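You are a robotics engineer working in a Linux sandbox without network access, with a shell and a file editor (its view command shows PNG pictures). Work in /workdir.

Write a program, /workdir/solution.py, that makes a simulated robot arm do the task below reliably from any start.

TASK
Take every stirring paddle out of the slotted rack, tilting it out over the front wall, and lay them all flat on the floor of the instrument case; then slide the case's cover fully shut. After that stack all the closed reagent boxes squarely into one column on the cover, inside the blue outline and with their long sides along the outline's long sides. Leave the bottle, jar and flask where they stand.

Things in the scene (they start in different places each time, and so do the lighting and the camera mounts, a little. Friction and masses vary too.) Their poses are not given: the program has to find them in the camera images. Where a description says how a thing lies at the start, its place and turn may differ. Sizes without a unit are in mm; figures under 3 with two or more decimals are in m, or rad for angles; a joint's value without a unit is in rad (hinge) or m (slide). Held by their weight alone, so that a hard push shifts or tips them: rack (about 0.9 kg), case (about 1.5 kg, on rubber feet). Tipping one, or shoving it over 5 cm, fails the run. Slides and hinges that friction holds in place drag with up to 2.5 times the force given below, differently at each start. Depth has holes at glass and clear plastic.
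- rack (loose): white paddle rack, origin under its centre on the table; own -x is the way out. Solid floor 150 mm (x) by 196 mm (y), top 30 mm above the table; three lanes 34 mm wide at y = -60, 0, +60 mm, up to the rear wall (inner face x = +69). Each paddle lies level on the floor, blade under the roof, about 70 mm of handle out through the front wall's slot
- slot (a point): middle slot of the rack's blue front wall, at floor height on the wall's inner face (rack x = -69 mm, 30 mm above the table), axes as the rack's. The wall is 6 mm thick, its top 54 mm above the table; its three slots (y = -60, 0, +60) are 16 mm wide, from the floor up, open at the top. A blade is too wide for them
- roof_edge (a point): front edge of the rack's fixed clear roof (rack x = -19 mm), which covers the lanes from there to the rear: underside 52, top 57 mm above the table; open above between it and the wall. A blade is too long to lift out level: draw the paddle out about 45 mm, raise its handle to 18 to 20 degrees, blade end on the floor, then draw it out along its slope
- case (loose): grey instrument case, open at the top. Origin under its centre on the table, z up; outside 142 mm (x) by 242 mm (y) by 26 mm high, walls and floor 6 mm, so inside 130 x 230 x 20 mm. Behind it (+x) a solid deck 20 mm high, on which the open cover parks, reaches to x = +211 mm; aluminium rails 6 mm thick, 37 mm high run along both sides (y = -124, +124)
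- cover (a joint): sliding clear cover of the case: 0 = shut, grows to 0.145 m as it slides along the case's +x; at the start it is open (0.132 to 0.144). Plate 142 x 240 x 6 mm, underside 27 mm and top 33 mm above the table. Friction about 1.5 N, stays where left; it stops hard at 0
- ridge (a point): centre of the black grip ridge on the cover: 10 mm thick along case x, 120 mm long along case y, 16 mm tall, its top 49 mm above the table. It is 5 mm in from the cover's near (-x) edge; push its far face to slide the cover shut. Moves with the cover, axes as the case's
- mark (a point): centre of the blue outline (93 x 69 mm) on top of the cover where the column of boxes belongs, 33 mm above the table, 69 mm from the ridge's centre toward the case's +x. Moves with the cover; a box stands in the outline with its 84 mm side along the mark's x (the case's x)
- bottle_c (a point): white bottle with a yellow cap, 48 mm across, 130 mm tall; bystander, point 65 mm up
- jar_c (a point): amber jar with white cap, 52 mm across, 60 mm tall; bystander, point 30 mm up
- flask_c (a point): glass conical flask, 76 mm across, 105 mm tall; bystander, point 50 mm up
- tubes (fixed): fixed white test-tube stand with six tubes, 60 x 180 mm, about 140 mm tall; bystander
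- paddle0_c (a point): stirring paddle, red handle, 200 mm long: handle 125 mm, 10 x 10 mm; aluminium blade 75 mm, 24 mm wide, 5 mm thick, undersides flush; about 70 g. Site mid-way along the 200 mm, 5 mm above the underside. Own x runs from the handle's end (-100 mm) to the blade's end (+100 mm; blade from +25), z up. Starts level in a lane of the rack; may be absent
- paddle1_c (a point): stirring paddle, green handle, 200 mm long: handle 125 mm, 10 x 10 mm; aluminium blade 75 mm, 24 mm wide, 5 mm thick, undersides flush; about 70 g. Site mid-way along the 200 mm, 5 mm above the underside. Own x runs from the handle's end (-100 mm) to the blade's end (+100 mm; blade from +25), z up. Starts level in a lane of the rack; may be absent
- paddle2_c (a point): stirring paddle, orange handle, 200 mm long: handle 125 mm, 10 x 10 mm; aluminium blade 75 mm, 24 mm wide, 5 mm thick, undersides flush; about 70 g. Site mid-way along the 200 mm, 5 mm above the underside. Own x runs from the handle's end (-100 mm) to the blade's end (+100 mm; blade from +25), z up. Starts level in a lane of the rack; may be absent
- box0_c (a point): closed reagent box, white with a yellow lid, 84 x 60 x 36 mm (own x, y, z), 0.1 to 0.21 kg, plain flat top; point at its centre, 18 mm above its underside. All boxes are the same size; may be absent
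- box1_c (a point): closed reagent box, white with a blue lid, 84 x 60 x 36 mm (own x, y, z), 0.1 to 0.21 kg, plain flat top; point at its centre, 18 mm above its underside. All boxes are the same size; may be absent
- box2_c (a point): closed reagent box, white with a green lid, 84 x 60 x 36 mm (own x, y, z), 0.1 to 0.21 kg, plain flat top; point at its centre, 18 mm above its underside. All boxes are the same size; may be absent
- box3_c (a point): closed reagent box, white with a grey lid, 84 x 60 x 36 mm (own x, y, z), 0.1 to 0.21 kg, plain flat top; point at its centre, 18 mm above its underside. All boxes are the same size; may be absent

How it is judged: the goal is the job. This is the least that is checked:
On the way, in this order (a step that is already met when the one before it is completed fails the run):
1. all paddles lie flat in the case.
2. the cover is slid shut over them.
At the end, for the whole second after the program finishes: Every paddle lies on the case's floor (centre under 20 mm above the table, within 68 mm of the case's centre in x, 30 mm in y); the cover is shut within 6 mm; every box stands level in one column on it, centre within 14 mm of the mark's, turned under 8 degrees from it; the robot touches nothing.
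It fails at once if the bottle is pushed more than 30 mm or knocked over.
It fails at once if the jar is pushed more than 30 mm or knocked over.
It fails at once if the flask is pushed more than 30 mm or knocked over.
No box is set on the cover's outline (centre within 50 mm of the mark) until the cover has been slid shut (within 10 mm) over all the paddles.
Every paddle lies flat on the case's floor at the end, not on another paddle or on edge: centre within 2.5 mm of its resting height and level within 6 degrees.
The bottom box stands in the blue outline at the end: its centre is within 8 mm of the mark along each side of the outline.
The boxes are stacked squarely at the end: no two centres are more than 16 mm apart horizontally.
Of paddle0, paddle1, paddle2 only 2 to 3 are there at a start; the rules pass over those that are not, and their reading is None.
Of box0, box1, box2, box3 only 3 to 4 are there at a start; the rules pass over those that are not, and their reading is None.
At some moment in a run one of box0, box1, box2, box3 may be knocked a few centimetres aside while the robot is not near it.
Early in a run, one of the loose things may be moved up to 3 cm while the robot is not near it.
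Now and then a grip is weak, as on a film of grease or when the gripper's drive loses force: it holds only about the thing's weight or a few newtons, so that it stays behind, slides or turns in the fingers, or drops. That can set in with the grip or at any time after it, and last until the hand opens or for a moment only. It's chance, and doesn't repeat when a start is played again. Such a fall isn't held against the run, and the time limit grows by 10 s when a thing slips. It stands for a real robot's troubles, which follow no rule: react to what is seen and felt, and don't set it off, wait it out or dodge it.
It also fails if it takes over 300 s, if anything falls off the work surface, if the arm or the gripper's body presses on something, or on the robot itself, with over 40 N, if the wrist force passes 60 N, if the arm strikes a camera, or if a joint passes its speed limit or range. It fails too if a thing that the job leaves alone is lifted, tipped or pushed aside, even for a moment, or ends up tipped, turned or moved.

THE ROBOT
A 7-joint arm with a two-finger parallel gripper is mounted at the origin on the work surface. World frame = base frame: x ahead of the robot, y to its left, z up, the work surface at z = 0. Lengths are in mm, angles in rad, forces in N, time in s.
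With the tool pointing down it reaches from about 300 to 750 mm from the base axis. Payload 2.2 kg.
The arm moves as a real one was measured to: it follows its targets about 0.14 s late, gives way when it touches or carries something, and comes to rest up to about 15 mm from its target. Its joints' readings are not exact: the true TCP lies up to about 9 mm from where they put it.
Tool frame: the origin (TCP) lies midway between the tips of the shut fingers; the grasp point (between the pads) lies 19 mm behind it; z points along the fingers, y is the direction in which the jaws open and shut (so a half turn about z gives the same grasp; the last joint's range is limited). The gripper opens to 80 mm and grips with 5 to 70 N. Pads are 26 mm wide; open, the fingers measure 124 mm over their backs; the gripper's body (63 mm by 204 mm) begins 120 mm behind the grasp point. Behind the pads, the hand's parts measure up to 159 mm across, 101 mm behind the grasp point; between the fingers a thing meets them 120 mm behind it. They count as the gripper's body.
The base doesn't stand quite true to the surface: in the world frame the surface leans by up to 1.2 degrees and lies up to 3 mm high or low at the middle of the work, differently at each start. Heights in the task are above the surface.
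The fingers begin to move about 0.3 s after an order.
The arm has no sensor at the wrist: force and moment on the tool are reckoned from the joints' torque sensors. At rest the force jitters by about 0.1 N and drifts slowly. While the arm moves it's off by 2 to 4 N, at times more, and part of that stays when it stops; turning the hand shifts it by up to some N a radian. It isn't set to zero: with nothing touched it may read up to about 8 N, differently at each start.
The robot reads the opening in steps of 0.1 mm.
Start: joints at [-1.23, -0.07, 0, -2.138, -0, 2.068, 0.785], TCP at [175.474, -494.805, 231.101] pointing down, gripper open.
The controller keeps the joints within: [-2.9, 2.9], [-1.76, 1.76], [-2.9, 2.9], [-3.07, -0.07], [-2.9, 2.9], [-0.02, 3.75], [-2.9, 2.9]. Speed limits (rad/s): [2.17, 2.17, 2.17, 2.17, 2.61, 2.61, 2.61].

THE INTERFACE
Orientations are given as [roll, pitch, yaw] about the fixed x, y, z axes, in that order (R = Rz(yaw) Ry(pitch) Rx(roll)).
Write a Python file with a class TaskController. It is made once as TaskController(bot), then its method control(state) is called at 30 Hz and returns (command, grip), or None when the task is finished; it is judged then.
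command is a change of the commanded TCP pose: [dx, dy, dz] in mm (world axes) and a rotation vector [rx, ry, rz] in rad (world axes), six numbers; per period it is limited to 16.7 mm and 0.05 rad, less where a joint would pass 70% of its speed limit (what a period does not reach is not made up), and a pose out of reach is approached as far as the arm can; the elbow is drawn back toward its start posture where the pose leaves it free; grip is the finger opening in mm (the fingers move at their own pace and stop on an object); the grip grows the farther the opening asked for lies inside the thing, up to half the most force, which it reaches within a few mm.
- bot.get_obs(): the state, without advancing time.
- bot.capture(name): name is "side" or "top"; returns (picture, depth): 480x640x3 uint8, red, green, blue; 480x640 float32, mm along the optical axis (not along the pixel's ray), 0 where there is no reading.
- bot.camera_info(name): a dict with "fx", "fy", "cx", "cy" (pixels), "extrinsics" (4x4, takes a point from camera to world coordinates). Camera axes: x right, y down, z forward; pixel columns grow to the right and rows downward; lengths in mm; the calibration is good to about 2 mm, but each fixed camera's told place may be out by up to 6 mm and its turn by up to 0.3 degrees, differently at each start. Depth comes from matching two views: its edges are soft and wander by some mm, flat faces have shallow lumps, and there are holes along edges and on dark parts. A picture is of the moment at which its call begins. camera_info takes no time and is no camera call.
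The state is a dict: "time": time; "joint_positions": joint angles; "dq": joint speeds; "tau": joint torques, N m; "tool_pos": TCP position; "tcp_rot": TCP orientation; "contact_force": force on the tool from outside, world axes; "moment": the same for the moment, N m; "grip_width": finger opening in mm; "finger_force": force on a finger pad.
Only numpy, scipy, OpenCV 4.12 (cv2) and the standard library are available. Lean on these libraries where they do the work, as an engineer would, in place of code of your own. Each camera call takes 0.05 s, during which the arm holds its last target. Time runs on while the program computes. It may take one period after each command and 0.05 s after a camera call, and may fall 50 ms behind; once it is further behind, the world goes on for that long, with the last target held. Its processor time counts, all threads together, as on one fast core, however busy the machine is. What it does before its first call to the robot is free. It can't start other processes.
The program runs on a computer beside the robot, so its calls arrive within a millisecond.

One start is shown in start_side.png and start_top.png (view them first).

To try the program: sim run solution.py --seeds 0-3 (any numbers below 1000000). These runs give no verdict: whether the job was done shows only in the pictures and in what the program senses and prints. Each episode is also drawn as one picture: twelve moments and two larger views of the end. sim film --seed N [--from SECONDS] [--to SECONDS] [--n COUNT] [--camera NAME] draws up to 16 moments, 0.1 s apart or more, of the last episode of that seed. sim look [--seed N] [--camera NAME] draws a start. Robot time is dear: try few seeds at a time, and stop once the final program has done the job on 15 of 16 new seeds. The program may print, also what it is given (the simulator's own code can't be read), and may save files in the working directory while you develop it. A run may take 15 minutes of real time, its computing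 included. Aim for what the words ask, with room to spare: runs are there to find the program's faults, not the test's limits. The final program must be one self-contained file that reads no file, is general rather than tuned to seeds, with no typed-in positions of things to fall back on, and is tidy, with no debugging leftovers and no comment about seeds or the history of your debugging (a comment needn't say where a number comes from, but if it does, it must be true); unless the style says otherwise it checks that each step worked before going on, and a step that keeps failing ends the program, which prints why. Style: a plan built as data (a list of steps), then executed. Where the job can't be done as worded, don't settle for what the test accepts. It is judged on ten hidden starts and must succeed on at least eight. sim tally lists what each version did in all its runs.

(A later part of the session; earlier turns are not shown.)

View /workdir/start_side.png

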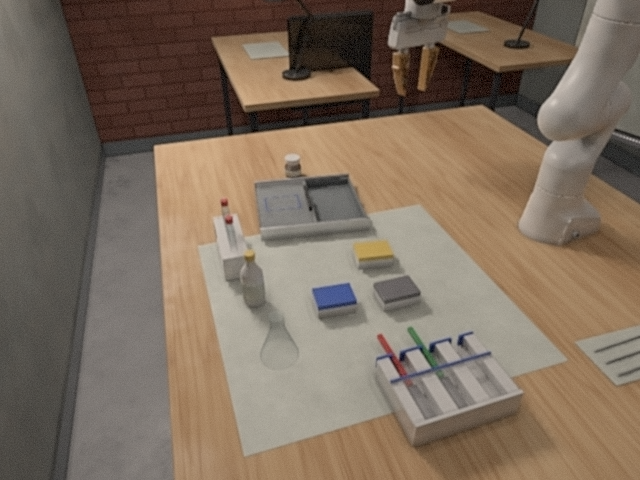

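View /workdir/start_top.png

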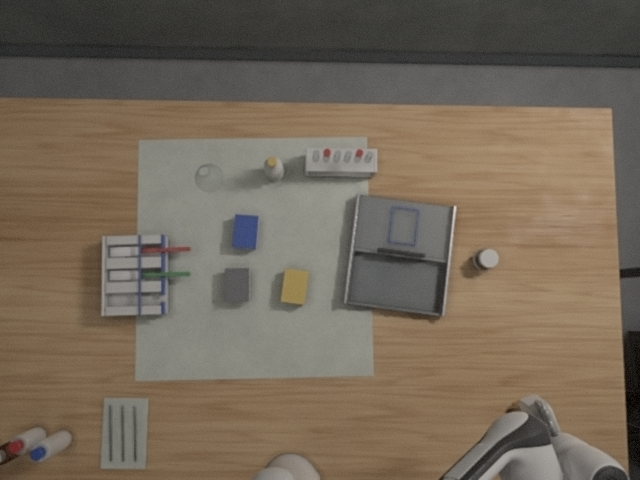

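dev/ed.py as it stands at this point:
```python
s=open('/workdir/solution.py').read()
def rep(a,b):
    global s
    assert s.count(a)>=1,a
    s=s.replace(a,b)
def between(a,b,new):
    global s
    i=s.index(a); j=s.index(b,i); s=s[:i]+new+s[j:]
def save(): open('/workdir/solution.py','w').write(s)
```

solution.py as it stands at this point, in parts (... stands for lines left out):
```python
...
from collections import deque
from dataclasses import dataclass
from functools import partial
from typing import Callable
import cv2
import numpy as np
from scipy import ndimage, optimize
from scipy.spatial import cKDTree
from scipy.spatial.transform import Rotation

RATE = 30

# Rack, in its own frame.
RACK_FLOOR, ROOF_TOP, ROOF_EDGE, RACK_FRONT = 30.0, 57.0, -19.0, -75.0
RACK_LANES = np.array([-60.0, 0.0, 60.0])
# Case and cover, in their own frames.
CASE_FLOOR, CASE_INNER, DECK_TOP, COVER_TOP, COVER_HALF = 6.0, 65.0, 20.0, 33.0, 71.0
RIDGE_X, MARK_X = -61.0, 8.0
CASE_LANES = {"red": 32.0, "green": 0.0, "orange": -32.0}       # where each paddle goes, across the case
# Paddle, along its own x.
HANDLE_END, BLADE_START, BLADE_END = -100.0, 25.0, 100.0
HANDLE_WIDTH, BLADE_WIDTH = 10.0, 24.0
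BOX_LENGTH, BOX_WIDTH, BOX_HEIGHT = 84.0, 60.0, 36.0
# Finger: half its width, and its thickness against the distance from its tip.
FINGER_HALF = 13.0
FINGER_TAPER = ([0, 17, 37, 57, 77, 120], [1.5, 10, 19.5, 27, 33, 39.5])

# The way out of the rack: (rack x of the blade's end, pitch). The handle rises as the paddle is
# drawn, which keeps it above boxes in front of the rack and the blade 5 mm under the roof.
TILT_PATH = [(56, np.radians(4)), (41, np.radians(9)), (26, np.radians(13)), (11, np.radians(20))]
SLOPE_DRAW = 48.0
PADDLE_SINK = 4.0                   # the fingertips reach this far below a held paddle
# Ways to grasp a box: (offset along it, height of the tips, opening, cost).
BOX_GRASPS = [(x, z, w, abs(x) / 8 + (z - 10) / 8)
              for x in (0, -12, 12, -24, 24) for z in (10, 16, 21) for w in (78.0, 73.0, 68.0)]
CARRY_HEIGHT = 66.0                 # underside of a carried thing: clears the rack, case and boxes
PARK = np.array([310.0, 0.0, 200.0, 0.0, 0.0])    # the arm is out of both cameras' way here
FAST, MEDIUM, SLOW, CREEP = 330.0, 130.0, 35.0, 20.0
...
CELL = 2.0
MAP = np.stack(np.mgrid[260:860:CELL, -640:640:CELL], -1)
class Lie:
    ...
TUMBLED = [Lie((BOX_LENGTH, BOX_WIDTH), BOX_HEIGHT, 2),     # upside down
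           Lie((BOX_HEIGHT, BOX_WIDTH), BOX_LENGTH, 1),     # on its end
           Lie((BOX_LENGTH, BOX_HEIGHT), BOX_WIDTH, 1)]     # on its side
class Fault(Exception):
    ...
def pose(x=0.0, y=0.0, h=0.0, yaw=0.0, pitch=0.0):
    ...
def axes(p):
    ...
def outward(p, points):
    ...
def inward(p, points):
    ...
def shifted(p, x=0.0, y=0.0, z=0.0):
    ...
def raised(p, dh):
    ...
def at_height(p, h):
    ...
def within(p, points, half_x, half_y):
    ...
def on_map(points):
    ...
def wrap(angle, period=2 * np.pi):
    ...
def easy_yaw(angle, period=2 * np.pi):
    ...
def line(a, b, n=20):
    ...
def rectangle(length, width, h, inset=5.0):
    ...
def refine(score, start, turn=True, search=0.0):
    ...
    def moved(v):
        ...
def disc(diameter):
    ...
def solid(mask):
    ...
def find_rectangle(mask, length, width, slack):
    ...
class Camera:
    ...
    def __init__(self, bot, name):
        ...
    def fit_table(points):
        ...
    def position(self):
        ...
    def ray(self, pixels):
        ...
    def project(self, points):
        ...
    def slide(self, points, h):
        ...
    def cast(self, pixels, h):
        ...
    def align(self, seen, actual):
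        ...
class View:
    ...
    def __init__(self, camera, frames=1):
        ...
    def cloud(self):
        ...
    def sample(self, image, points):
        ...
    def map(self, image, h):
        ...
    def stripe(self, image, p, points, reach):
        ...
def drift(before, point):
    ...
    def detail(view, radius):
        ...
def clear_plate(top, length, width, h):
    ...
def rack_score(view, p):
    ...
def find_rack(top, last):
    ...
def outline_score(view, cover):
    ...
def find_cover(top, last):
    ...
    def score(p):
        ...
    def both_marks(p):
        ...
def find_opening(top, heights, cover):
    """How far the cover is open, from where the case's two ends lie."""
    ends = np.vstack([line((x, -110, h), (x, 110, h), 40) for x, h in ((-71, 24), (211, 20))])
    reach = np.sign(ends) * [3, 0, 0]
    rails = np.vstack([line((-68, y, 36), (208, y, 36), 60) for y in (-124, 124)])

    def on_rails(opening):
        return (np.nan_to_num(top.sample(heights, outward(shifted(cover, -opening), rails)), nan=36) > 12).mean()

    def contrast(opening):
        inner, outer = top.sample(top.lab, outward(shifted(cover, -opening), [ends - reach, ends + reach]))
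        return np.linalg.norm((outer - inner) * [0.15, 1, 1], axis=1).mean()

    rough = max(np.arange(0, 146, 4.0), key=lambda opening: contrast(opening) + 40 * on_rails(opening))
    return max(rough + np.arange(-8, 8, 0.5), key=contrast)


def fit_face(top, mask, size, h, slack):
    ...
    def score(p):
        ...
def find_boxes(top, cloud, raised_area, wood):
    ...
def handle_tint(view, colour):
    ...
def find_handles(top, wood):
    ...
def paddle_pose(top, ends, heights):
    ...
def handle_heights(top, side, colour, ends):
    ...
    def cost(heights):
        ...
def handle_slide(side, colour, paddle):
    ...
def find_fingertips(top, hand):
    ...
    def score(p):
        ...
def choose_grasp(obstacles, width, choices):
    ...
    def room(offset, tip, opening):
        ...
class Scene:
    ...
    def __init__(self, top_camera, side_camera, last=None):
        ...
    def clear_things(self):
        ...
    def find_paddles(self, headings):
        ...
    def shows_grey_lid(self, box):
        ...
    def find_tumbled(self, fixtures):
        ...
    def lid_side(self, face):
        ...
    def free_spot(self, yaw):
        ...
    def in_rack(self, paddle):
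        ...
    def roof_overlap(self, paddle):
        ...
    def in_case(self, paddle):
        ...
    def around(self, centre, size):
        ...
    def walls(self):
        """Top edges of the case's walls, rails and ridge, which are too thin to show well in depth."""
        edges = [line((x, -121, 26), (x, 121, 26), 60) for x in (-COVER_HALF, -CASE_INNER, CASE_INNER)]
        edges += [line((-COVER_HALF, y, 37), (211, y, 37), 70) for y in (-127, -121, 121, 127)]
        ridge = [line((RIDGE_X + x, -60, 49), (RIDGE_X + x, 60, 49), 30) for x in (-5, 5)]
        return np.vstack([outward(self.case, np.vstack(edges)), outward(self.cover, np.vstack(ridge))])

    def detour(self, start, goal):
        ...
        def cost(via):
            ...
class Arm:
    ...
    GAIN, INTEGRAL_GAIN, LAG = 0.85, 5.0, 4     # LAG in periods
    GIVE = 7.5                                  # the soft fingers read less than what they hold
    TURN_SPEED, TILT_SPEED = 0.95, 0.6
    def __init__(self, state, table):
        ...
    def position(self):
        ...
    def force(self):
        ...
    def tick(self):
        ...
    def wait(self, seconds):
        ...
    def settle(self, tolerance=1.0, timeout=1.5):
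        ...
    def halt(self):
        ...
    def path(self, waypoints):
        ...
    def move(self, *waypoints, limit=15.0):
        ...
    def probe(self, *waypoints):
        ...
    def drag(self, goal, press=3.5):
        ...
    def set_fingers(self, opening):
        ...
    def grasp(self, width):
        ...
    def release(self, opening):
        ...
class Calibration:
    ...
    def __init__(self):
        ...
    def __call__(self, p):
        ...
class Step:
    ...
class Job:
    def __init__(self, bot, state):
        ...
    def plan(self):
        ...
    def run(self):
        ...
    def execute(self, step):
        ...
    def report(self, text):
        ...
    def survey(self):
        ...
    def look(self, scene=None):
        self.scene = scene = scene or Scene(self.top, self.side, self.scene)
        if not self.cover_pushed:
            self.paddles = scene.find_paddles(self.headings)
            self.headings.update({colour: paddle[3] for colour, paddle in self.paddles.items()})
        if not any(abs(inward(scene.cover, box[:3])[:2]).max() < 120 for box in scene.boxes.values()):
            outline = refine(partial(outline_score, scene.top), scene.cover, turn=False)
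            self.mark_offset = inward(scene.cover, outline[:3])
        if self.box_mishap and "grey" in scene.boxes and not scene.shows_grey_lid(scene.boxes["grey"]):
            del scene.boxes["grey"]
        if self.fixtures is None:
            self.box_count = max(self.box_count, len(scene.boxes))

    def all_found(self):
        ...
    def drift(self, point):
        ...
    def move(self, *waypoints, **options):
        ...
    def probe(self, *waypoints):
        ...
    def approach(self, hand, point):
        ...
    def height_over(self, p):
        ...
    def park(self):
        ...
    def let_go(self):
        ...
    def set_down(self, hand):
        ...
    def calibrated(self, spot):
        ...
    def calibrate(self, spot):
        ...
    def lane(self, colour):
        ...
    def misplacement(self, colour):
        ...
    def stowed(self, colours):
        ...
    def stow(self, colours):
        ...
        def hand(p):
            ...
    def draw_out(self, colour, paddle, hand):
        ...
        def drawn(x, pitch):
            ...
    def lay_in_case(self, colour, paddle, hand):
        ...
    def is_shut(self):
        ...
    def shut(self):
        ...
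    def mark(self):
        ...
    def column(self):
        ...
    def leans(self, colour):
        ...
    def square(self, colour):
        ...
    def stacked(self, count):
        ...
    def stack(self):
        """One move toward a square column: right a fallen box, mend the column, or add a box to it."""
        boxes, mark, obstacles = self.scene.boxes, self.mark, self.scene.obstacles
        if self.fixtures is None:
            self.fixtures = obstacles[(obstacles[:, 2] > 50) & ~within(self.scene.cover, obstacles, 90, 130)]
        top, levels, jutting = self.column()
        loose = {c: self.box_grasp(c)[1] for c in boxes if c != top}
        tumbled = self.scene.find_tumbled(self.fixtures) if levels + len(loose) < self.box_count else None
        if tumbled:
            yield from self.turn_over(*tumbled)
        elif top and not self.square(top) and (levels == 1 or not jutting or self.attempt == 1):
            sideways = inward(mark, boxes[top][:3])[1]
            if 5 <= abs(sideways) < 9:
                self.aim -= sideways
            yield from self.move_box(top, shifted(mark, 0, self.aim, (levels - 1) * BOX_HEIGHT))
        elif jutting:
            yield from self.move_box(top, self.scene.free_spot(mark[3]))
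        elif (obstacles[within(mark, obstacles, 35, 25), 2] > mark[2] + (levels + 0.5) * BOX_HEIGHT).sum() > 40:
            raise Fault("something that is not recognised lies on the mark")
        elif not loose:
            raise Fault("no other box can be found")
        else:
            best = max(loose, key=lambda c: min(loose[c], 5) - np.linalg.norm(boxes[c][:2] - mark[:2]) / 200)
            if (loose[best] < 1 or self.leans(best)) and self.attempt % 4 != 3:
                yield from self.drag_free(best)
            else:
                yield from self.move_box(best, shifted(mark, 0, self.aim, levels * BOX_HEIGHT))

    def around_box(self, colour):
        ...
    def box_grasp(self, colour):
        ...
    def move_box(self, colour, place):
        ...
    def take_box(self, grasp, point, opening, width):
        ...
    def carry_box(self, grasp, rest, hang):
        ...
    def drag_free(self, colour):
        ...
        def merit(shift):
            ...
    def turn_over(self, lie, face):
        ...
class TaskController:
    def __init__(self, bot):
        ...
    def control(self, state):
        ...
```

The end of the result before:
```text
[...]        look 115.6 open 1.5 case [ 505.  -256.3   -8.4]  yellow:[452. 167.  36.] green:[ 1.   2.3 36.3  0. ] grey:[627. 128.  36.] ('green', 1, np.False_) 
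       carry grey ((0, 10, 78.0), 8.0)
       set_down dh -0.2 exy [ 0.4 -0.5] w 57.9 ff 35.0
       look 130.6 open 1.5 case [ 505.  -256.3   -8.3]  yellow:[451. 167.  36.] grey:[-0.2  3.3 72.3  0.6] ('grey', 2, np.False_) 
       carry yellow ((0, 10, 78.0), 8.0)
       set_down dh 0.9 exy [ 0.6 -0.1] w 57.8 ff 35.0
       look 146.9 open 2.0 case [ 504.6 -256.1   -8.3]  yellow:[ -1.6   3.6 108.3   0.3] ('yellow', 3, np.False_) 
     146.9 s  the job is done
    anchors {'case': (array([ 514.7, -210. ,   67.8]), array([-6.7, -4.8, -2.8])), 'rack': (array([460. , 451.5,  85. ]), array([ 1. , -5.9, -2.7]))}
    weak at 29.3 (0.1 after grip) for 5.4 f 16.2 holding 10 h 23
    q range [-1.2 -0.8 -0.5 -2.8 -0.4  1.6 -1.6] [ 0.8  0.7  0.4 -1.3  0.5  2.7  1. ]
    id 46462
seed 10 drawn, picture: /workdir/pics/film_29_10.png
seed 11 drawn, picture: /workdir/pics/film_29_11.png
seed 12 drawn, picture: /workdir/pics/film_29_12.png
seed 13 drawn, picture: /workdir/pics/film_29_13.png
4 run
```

```bash
cd /workdir/dev; python3 - <<'E'
from ed import *
rep('''        if not any(abs(inward(scene.cover, box[:3])[:2]).max() < 120 for box in scene.boxes.values()):
            outline = refine(partial(outline_score, scene.top), scene.cover, turn=False)
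            self.mark_offset = inward(scene.cover, outline[:3])
''','')
rep('''        if self.fixtures is None:
            self.box_count = max(self.box_count, len(scene.boxes))
''','''        if self.fixtures is None:       # no box has been handled yet, so all show and the outline is bare
            self.box_count = max(self.box_count, len(scene.boxes))
            outline = refine(partial(outline_score, scene.top), scene.cover, turn=False)
            self.mark_offset = inward(scene.cover, outline[:3])
''')
rep("((-71, 24), (211, 20))","((-COVER_HALF, 24), (DECK_END, DECK_TOP))")
rep("(211, y, 37)","(DECK_END, y, 37)")
rep("CASE_FLOOR, CASE_INNER, DECK_TOP, COVER_TOP, COVER_HALF = 6.0, 65.0, 20.0, 33.0, 71.0\nRIDGE_X, MARK_X = -61.0, 8.0","CASE_FLOOR, CASE_INNER, DECK_TOP, DECK_END = 6.0, 65.0, 20.0, 211.0\nCOVER_TOP, COVER_HALF, RIDGE_X, MARK_X = 33.0, 71.0, -61.0, 8.0")
rep("keeps it above boxes in front of the rack and the blade 5 mm under the roof.","keeps it above boxes in front of the rack and the blade about 5 mm under the roof.")
save()
E
cd ..; sed -n '585,800p' solution.py; awk 'length>120{print FILENAME":"FNR}' solution.py; sim run solution.py --seeds 100-103 | grep -v ': done'
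```

```text

    def in_rack(self, paddle):
        """Whether the blade is down in a lane, behind the front wall."""
        shoulder, end = inward(self.rack, outward(paddle, [[BLADE_START, 0, 0], [BLADE_END, 0, 0]]))
        in_lane = abs(RACK_LANES - shoulder[1]).min() < 12 and abs(end[1] - shoulder[1]) < 10
        behind_wall = RACK_FRONT < shoulder[0] and end[0] < 80
        return in_lane and behind_wall and shoulder[2] < (46 if end[0] < 25 else 52)

    def roof_overlap(self, paddle):
        """How far the blade's end reaches past the roof's edge."""
        x, y, _ = inward(self.rack, outward(paddle, [BLADE_END, 0, 0]))
        return x - ROOF_EDGE if ROOF_EDGE - 10 < x < 80 and abs(y) < 100 else 0.0

    def in_case(self, paddle):
        ends = inward(self.case, outward(paddle, [[HANDLE_END, 0, 0], [BLADE_END, 0, 0]]))
        return bool((abs(ends[:, :2]) < [CASE_INNER - 8, 115]).all())

    def around(self, centre, size):
        """The obstacles near a thing, in the frame of its underside, without the thing itself."""
        points = inward(centre, self.obstacles)
        foreign = (abs(points[:, :2]) > np.array(size) / 2 + 10).any(1)
        points = np.vstack([points[foreign], inward(centre, self.walls())])
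        return points[(abs(points[:, :2]) < 170).all(1)]

    def walls(self):
        """Top edges of the case's walls, rails and ridge, which are too thin to show well in depth."""
        edges = [line((x, -121, 26), (x, 121, 26), 60) for x in (-COVER_HALF, -CASE_INNER, CASE_INNER)]
        edges += [line((-COVER_HALF, y, 37), (DECK_END, y, 37), 70) for y in (-127, -121, 121, 127)]
        ridge = [line((RIDGE_X + x, -60, 49), (RIDGE_X + x, 60, 49), 30) for x in (-5, 5)]
        return np.vstack([outward(self.case, np.vstack(edges)), outward(self.cover, np.vstack(ridge))])

    def detour(self, start, goal):
        """A point between two carrying poses that keeps the hand away from tall bystanders."""
        tall = self.obstacles[self.obstacles[:, 2] > CARRY_HEIGHT - 8, :2]
        tall = tall[np.linalg.norm(tall - goal[:2], axis=1) > 90]
        if not len(tall):
            return start + 0.3 * (goal - start)
        tree = cKDTree(tall)

        def cost(via):
            path = np.vstack([line(start[:2], via[:2], 10), line(via[:2], goal[:2], 25)])
            length = np.linalg.norm(np.diff(path, axis=0), axis=1).sum()
            return length + 10 * np.maximum(0, 100 - tree.query(path)[0]).sum()

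        ways = [pose(80 * np.cos(a), 80 * np.sin(a)) for a in np.linspace(0, 2 * np.pi, 16, endpoint=False)]
        return min([start + 0.3 * (goal - start)] + [start + way for way in ways], key=cost)


# ---------------------------------------------------------------------------- the arm

class Arm:
    """Makes the hand follow poses in the table frame. Its motions are generators of commands."""

    GAIN, INTEGRAL_GAIN, LAG = 0.85, 5.0, 4     # LAG in periods
    GIVE = 7.5                                  # the soft fingers read less than what they hold
    TURN_SPEED, TILT_SPEED = 0.95, 0.6

    def __init__(self, state, table):
        self.state, self.table = state, table
        self.table_turn = Rotation.from_matrix(table[:3, :3])
        self.grip, self.holding = 80.0, None
        self.sent = state["tool_pos"].copy(), Rotation.from_euler("xyz", state["tcp_rot"])
        self.target = pose(*self.position, state["tcp_rot"][2])
        self.recent = deque([self.sent], self.LAG + 1)
        self.integrals = deque([np.zeros(6)], 12)
        self.forces = deque([state["contact_force"]], 20)
        self.error = np.zeros(6)

    @property
    def position(self):
        return (self.state["tool_pos"] - self.table[:3, 3]) @ self.table[:3, :3]

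    @property
    def force(self):
        """The force on the hand over what it read a moment ago, as its zero drifts."""
        return self.state["contact_force"] - np.mean(list(self.forces)[:14], 0)

    def tick(self):
        """One period toward the target, with PI feedback against the arm's friction and sag."""
        position = self.table[:3, :3] @ self.target[:3] + self.table[:3, 3]
        turn = self.table_turn * Rotation.from_euler("ZYX", [*self.target[3:], np.pi])
        self.recent.append((position, turn))
        due_position, due_turn = self.recent[0]
        actual_turn = Rotation.from_euler("xyz", self.state["tcp_rot"])
        self.error = np.r_[due_position - self.state["tool_pos"], (due_turn * actual_turn.inv()).as_rotvec()]
        self.integrals.append(self.integrals[-1] + self.INTEGRAL_GAIN / RATE * self.error)
        trim = self.integrals[-1] + self.GAIN * self.error
        step = position + trim[:3] - self.sent[0]
        spin = (Rotation.from_rotvec(trim[3:]) * turn * self.sent[1].inv()).as_rotvec()
        step *= 15 / max(15, np.linalg.norm(step))
        spin *= 0.042 / max(0.042, np.linalg.norm(spin))
        self.sent = self.sent[0] + step, Rotation.from_rotvec(spin) * self.sent[1]
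        self.forces.append(self.state["contact_force"])
        yield np.r_[step, spin], self.grip
        if self.holding and self.state["grip_width"] < self.holding - self.GIVE:
            self.holding = None
            raise Fault("it slipped out of the fingers")

    def wait(self, seconds):
        for _ in range(round(seconds * RATE)):
            yield from self.tick()

    def settle(self, tolerance=1.0, timeout=1.5):
        calm = 0
        for _ in range(round(timeout * RATE)):
            yield from self.tick()
            calm = calm + 1 if np.linalg.norm(self.error[:3]) < tolerance else 0
            if calm > self.LAG:
                return

    def halt(self):
        """Stay where the hand is, and drop the push that the feedback has built up."""
        self.target = np.r_[self.position, self.target[3:]]
        self.recent.clear()
        self.integrals.append(self.integrals[0])

    def path(self, waypoints):
        """One pose per period through (pose, speed) waypoints, with the corners rounded."""
        poses = np.array([self.target] + [p for p, _ in waypoints])
        legs = np.diff(poses, axis=0)
        durations = np.max([np.linalg.norm(legs[:, :3], axis=1) / [speed for _, speed in waypoints],
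                            abs(legs[:, 3]) / self.TURN_SPEED, abs(legs[:, 4]) / self.TILT_SPEED], 0)
        times = np.r_[0, np.cumsum(durations + 1e-3)]
        ticks = np.arange(-8, times[-1] * RATE + 9) / RATE
        samples = np.stack([np.interp(ticks, times, column) for column in poses.T], 1)
        window = np.hanning(17)
        return ndimage.convolve1d(samples, window / window.sum(), axis=0, mode="nearest")[1:]

    def move(self, *waypoints, limit=15.0):
        for self.target in self.path(waypoints):
            yield from self.tick()
            if np.linalg.norm(self.force) > limit or np.linalg.norm(self.error[:3]) > 40:
                self.halt()
                raise Fault("the hand met something")

    def probe(self, *waypoints):
        """Move down until the hand or its load meets something; returns whether it did."""
        for self.target in self.path(waypoints):
            yield from self.tick()
            if self.force[2] > 7 or (not self.holding and self.state["finger_force"] > 2.5):
                self.halt()
                return True
        return False

    def drag(self, goal, press=3.5):
        """Slide over to the goal while the pads press down with a steady force."""
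        for p in self.path([(at_height(goal, self.target[2]), CREEP)]):
            self.target = at_height(p, self.position[2] + np.clip(self.state["finger_force"] - press, -2, 2))
            yield from self.tick()
        self.halt()

    def set_fingers(self, opening):
        self.grip = opening
        widths = deque(maxlen=4)
        yield from self.wait(0.4)
        for _ in range(2 * RATE):
            widths.append(self.state["grip_width"])
            if len(widths) == 4 and np.ptp(widths) < 0.3:
                return
            yield from self.tick()

    def grasp(self, width):
        yield from self.set_fingers(max(0.0, width - 20))
        if not width - self.GIVE < self.state["grip_width"] < width + 1.5:
            raise Fault(f"the fingers closed to {self.state['grip_width']:.0f} mm, not {width:.0f}")
        self.holding = width

    def release(self, opening):
        self.holding = None
        yield from self.set_fingers(opening)


class Calibration:
    """Turns a pose as the top camera sees it into the pose that the arm must report to be there."""

    def __init__(self):
        self.anchors = {}       # name: (point as seen, point as reported)

    def __call__(self, p):
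        if len(self.anchors) < 2:
            return p + pose(*sum((reported - seen for seen, reported in self.anchors.values()), np.zeros(3)))
        (seen_a, told_a), (seen_b, told_b) = self.anchors.values()
        span = complex(*(seen_b - seen_a)[:2])
        where = complex(*(p[:2] - seen_a[:2])) / span
        told_span = complex(*(told_b - told_a)[:2])
        xy = complex(*told_a[:2]) + where * told_span
        lift = (1 - where.real) * (told_a - seen_a)[2] + where.real * (told_b - seen_b)[2]
        return pose(xy.real, xy.imag, p[2] + lift, p[3] + np.angle(told_span / span), p[4])


# ---------------------------------------------------------------------------- the job

@dataclass
class Step:
    name: str
    act: Callable       # a generator of commands; may raise Fault
    done: Callable      # judged on the latest look
    tries: int = 4
    look: bool = True   # whether the check needs a new look after the action


class Job:
    def __init__(self, bot, state):
        self.top, self.side = Camera(bot, "top"), Camera(bot, "side")
        self.arm = Arm(state, self.top.table)
        self.to_arm = Calibration()
        self.headings = {}          # for each paddle found in the rack: the way its blade last pointed
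        self.box_count = 0
        self.fixtures = None        # points on everything taller than a box, before any box is moved
        self.mark_offset = np.zeros(3)
        self.aim = 0.0              # makes up for where the jaws centre a box, across the mark
        self.scene, self.paddles = None, {}
        self.cover_pushed = self.box_mishap = False
        self.attempt = 0

    # ---- plan and executor
seed 100: ran (168.14 s, 1.82 s of it while the program computed)
  peaks (forces smoothed over 0.04 s; joint_speed as a share of its limit): {'wrist_N': 12.03, 'joint_speed': 0.77}
  printed:
     117.7 s  stack box 2 of up to 4: it slipped out of the fingers
     166.5 s  the job is done
seed 101: ran (121.37 s, 1.11 s of it while the program computed)
  peaks (forces smoothed over 0.04 s; joint_speed as a share of its limit): {'wrist_N': 8.79, 'joint_speed': 0.76}
  printed:
     119.7 s  the job is done
seed 102: ran (159.04 s, 1.82 s of it while the program computed)
  peaks (forces smoothed over 0.04 s; joint_speed as a share of its limit): {'wrist_N': 8.6, 'joint_speed': 0.76}
  printed:
     157.4 s  the job is done
seed 103: ran (160.02 s, 1.53 s of it while the program computed)
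  peaks (forces smoothed over 0.04 s; joint_speed as a share of its limit): {'wrist_N': 10.35, 'joint_speed': 0.76}
  printed:
     158.4 s  the job is done
seed 100 drawn, picture: /workdir/pics/film_33_100.png
seed 101 drawn, picture: /workdir/pics/film_33_101.png
seed 102 drawn, picture: /workdir/pics/film_33_102.png
seed 103 drawn, picture: /workdir/pics/film_33_103.png
4 run
```

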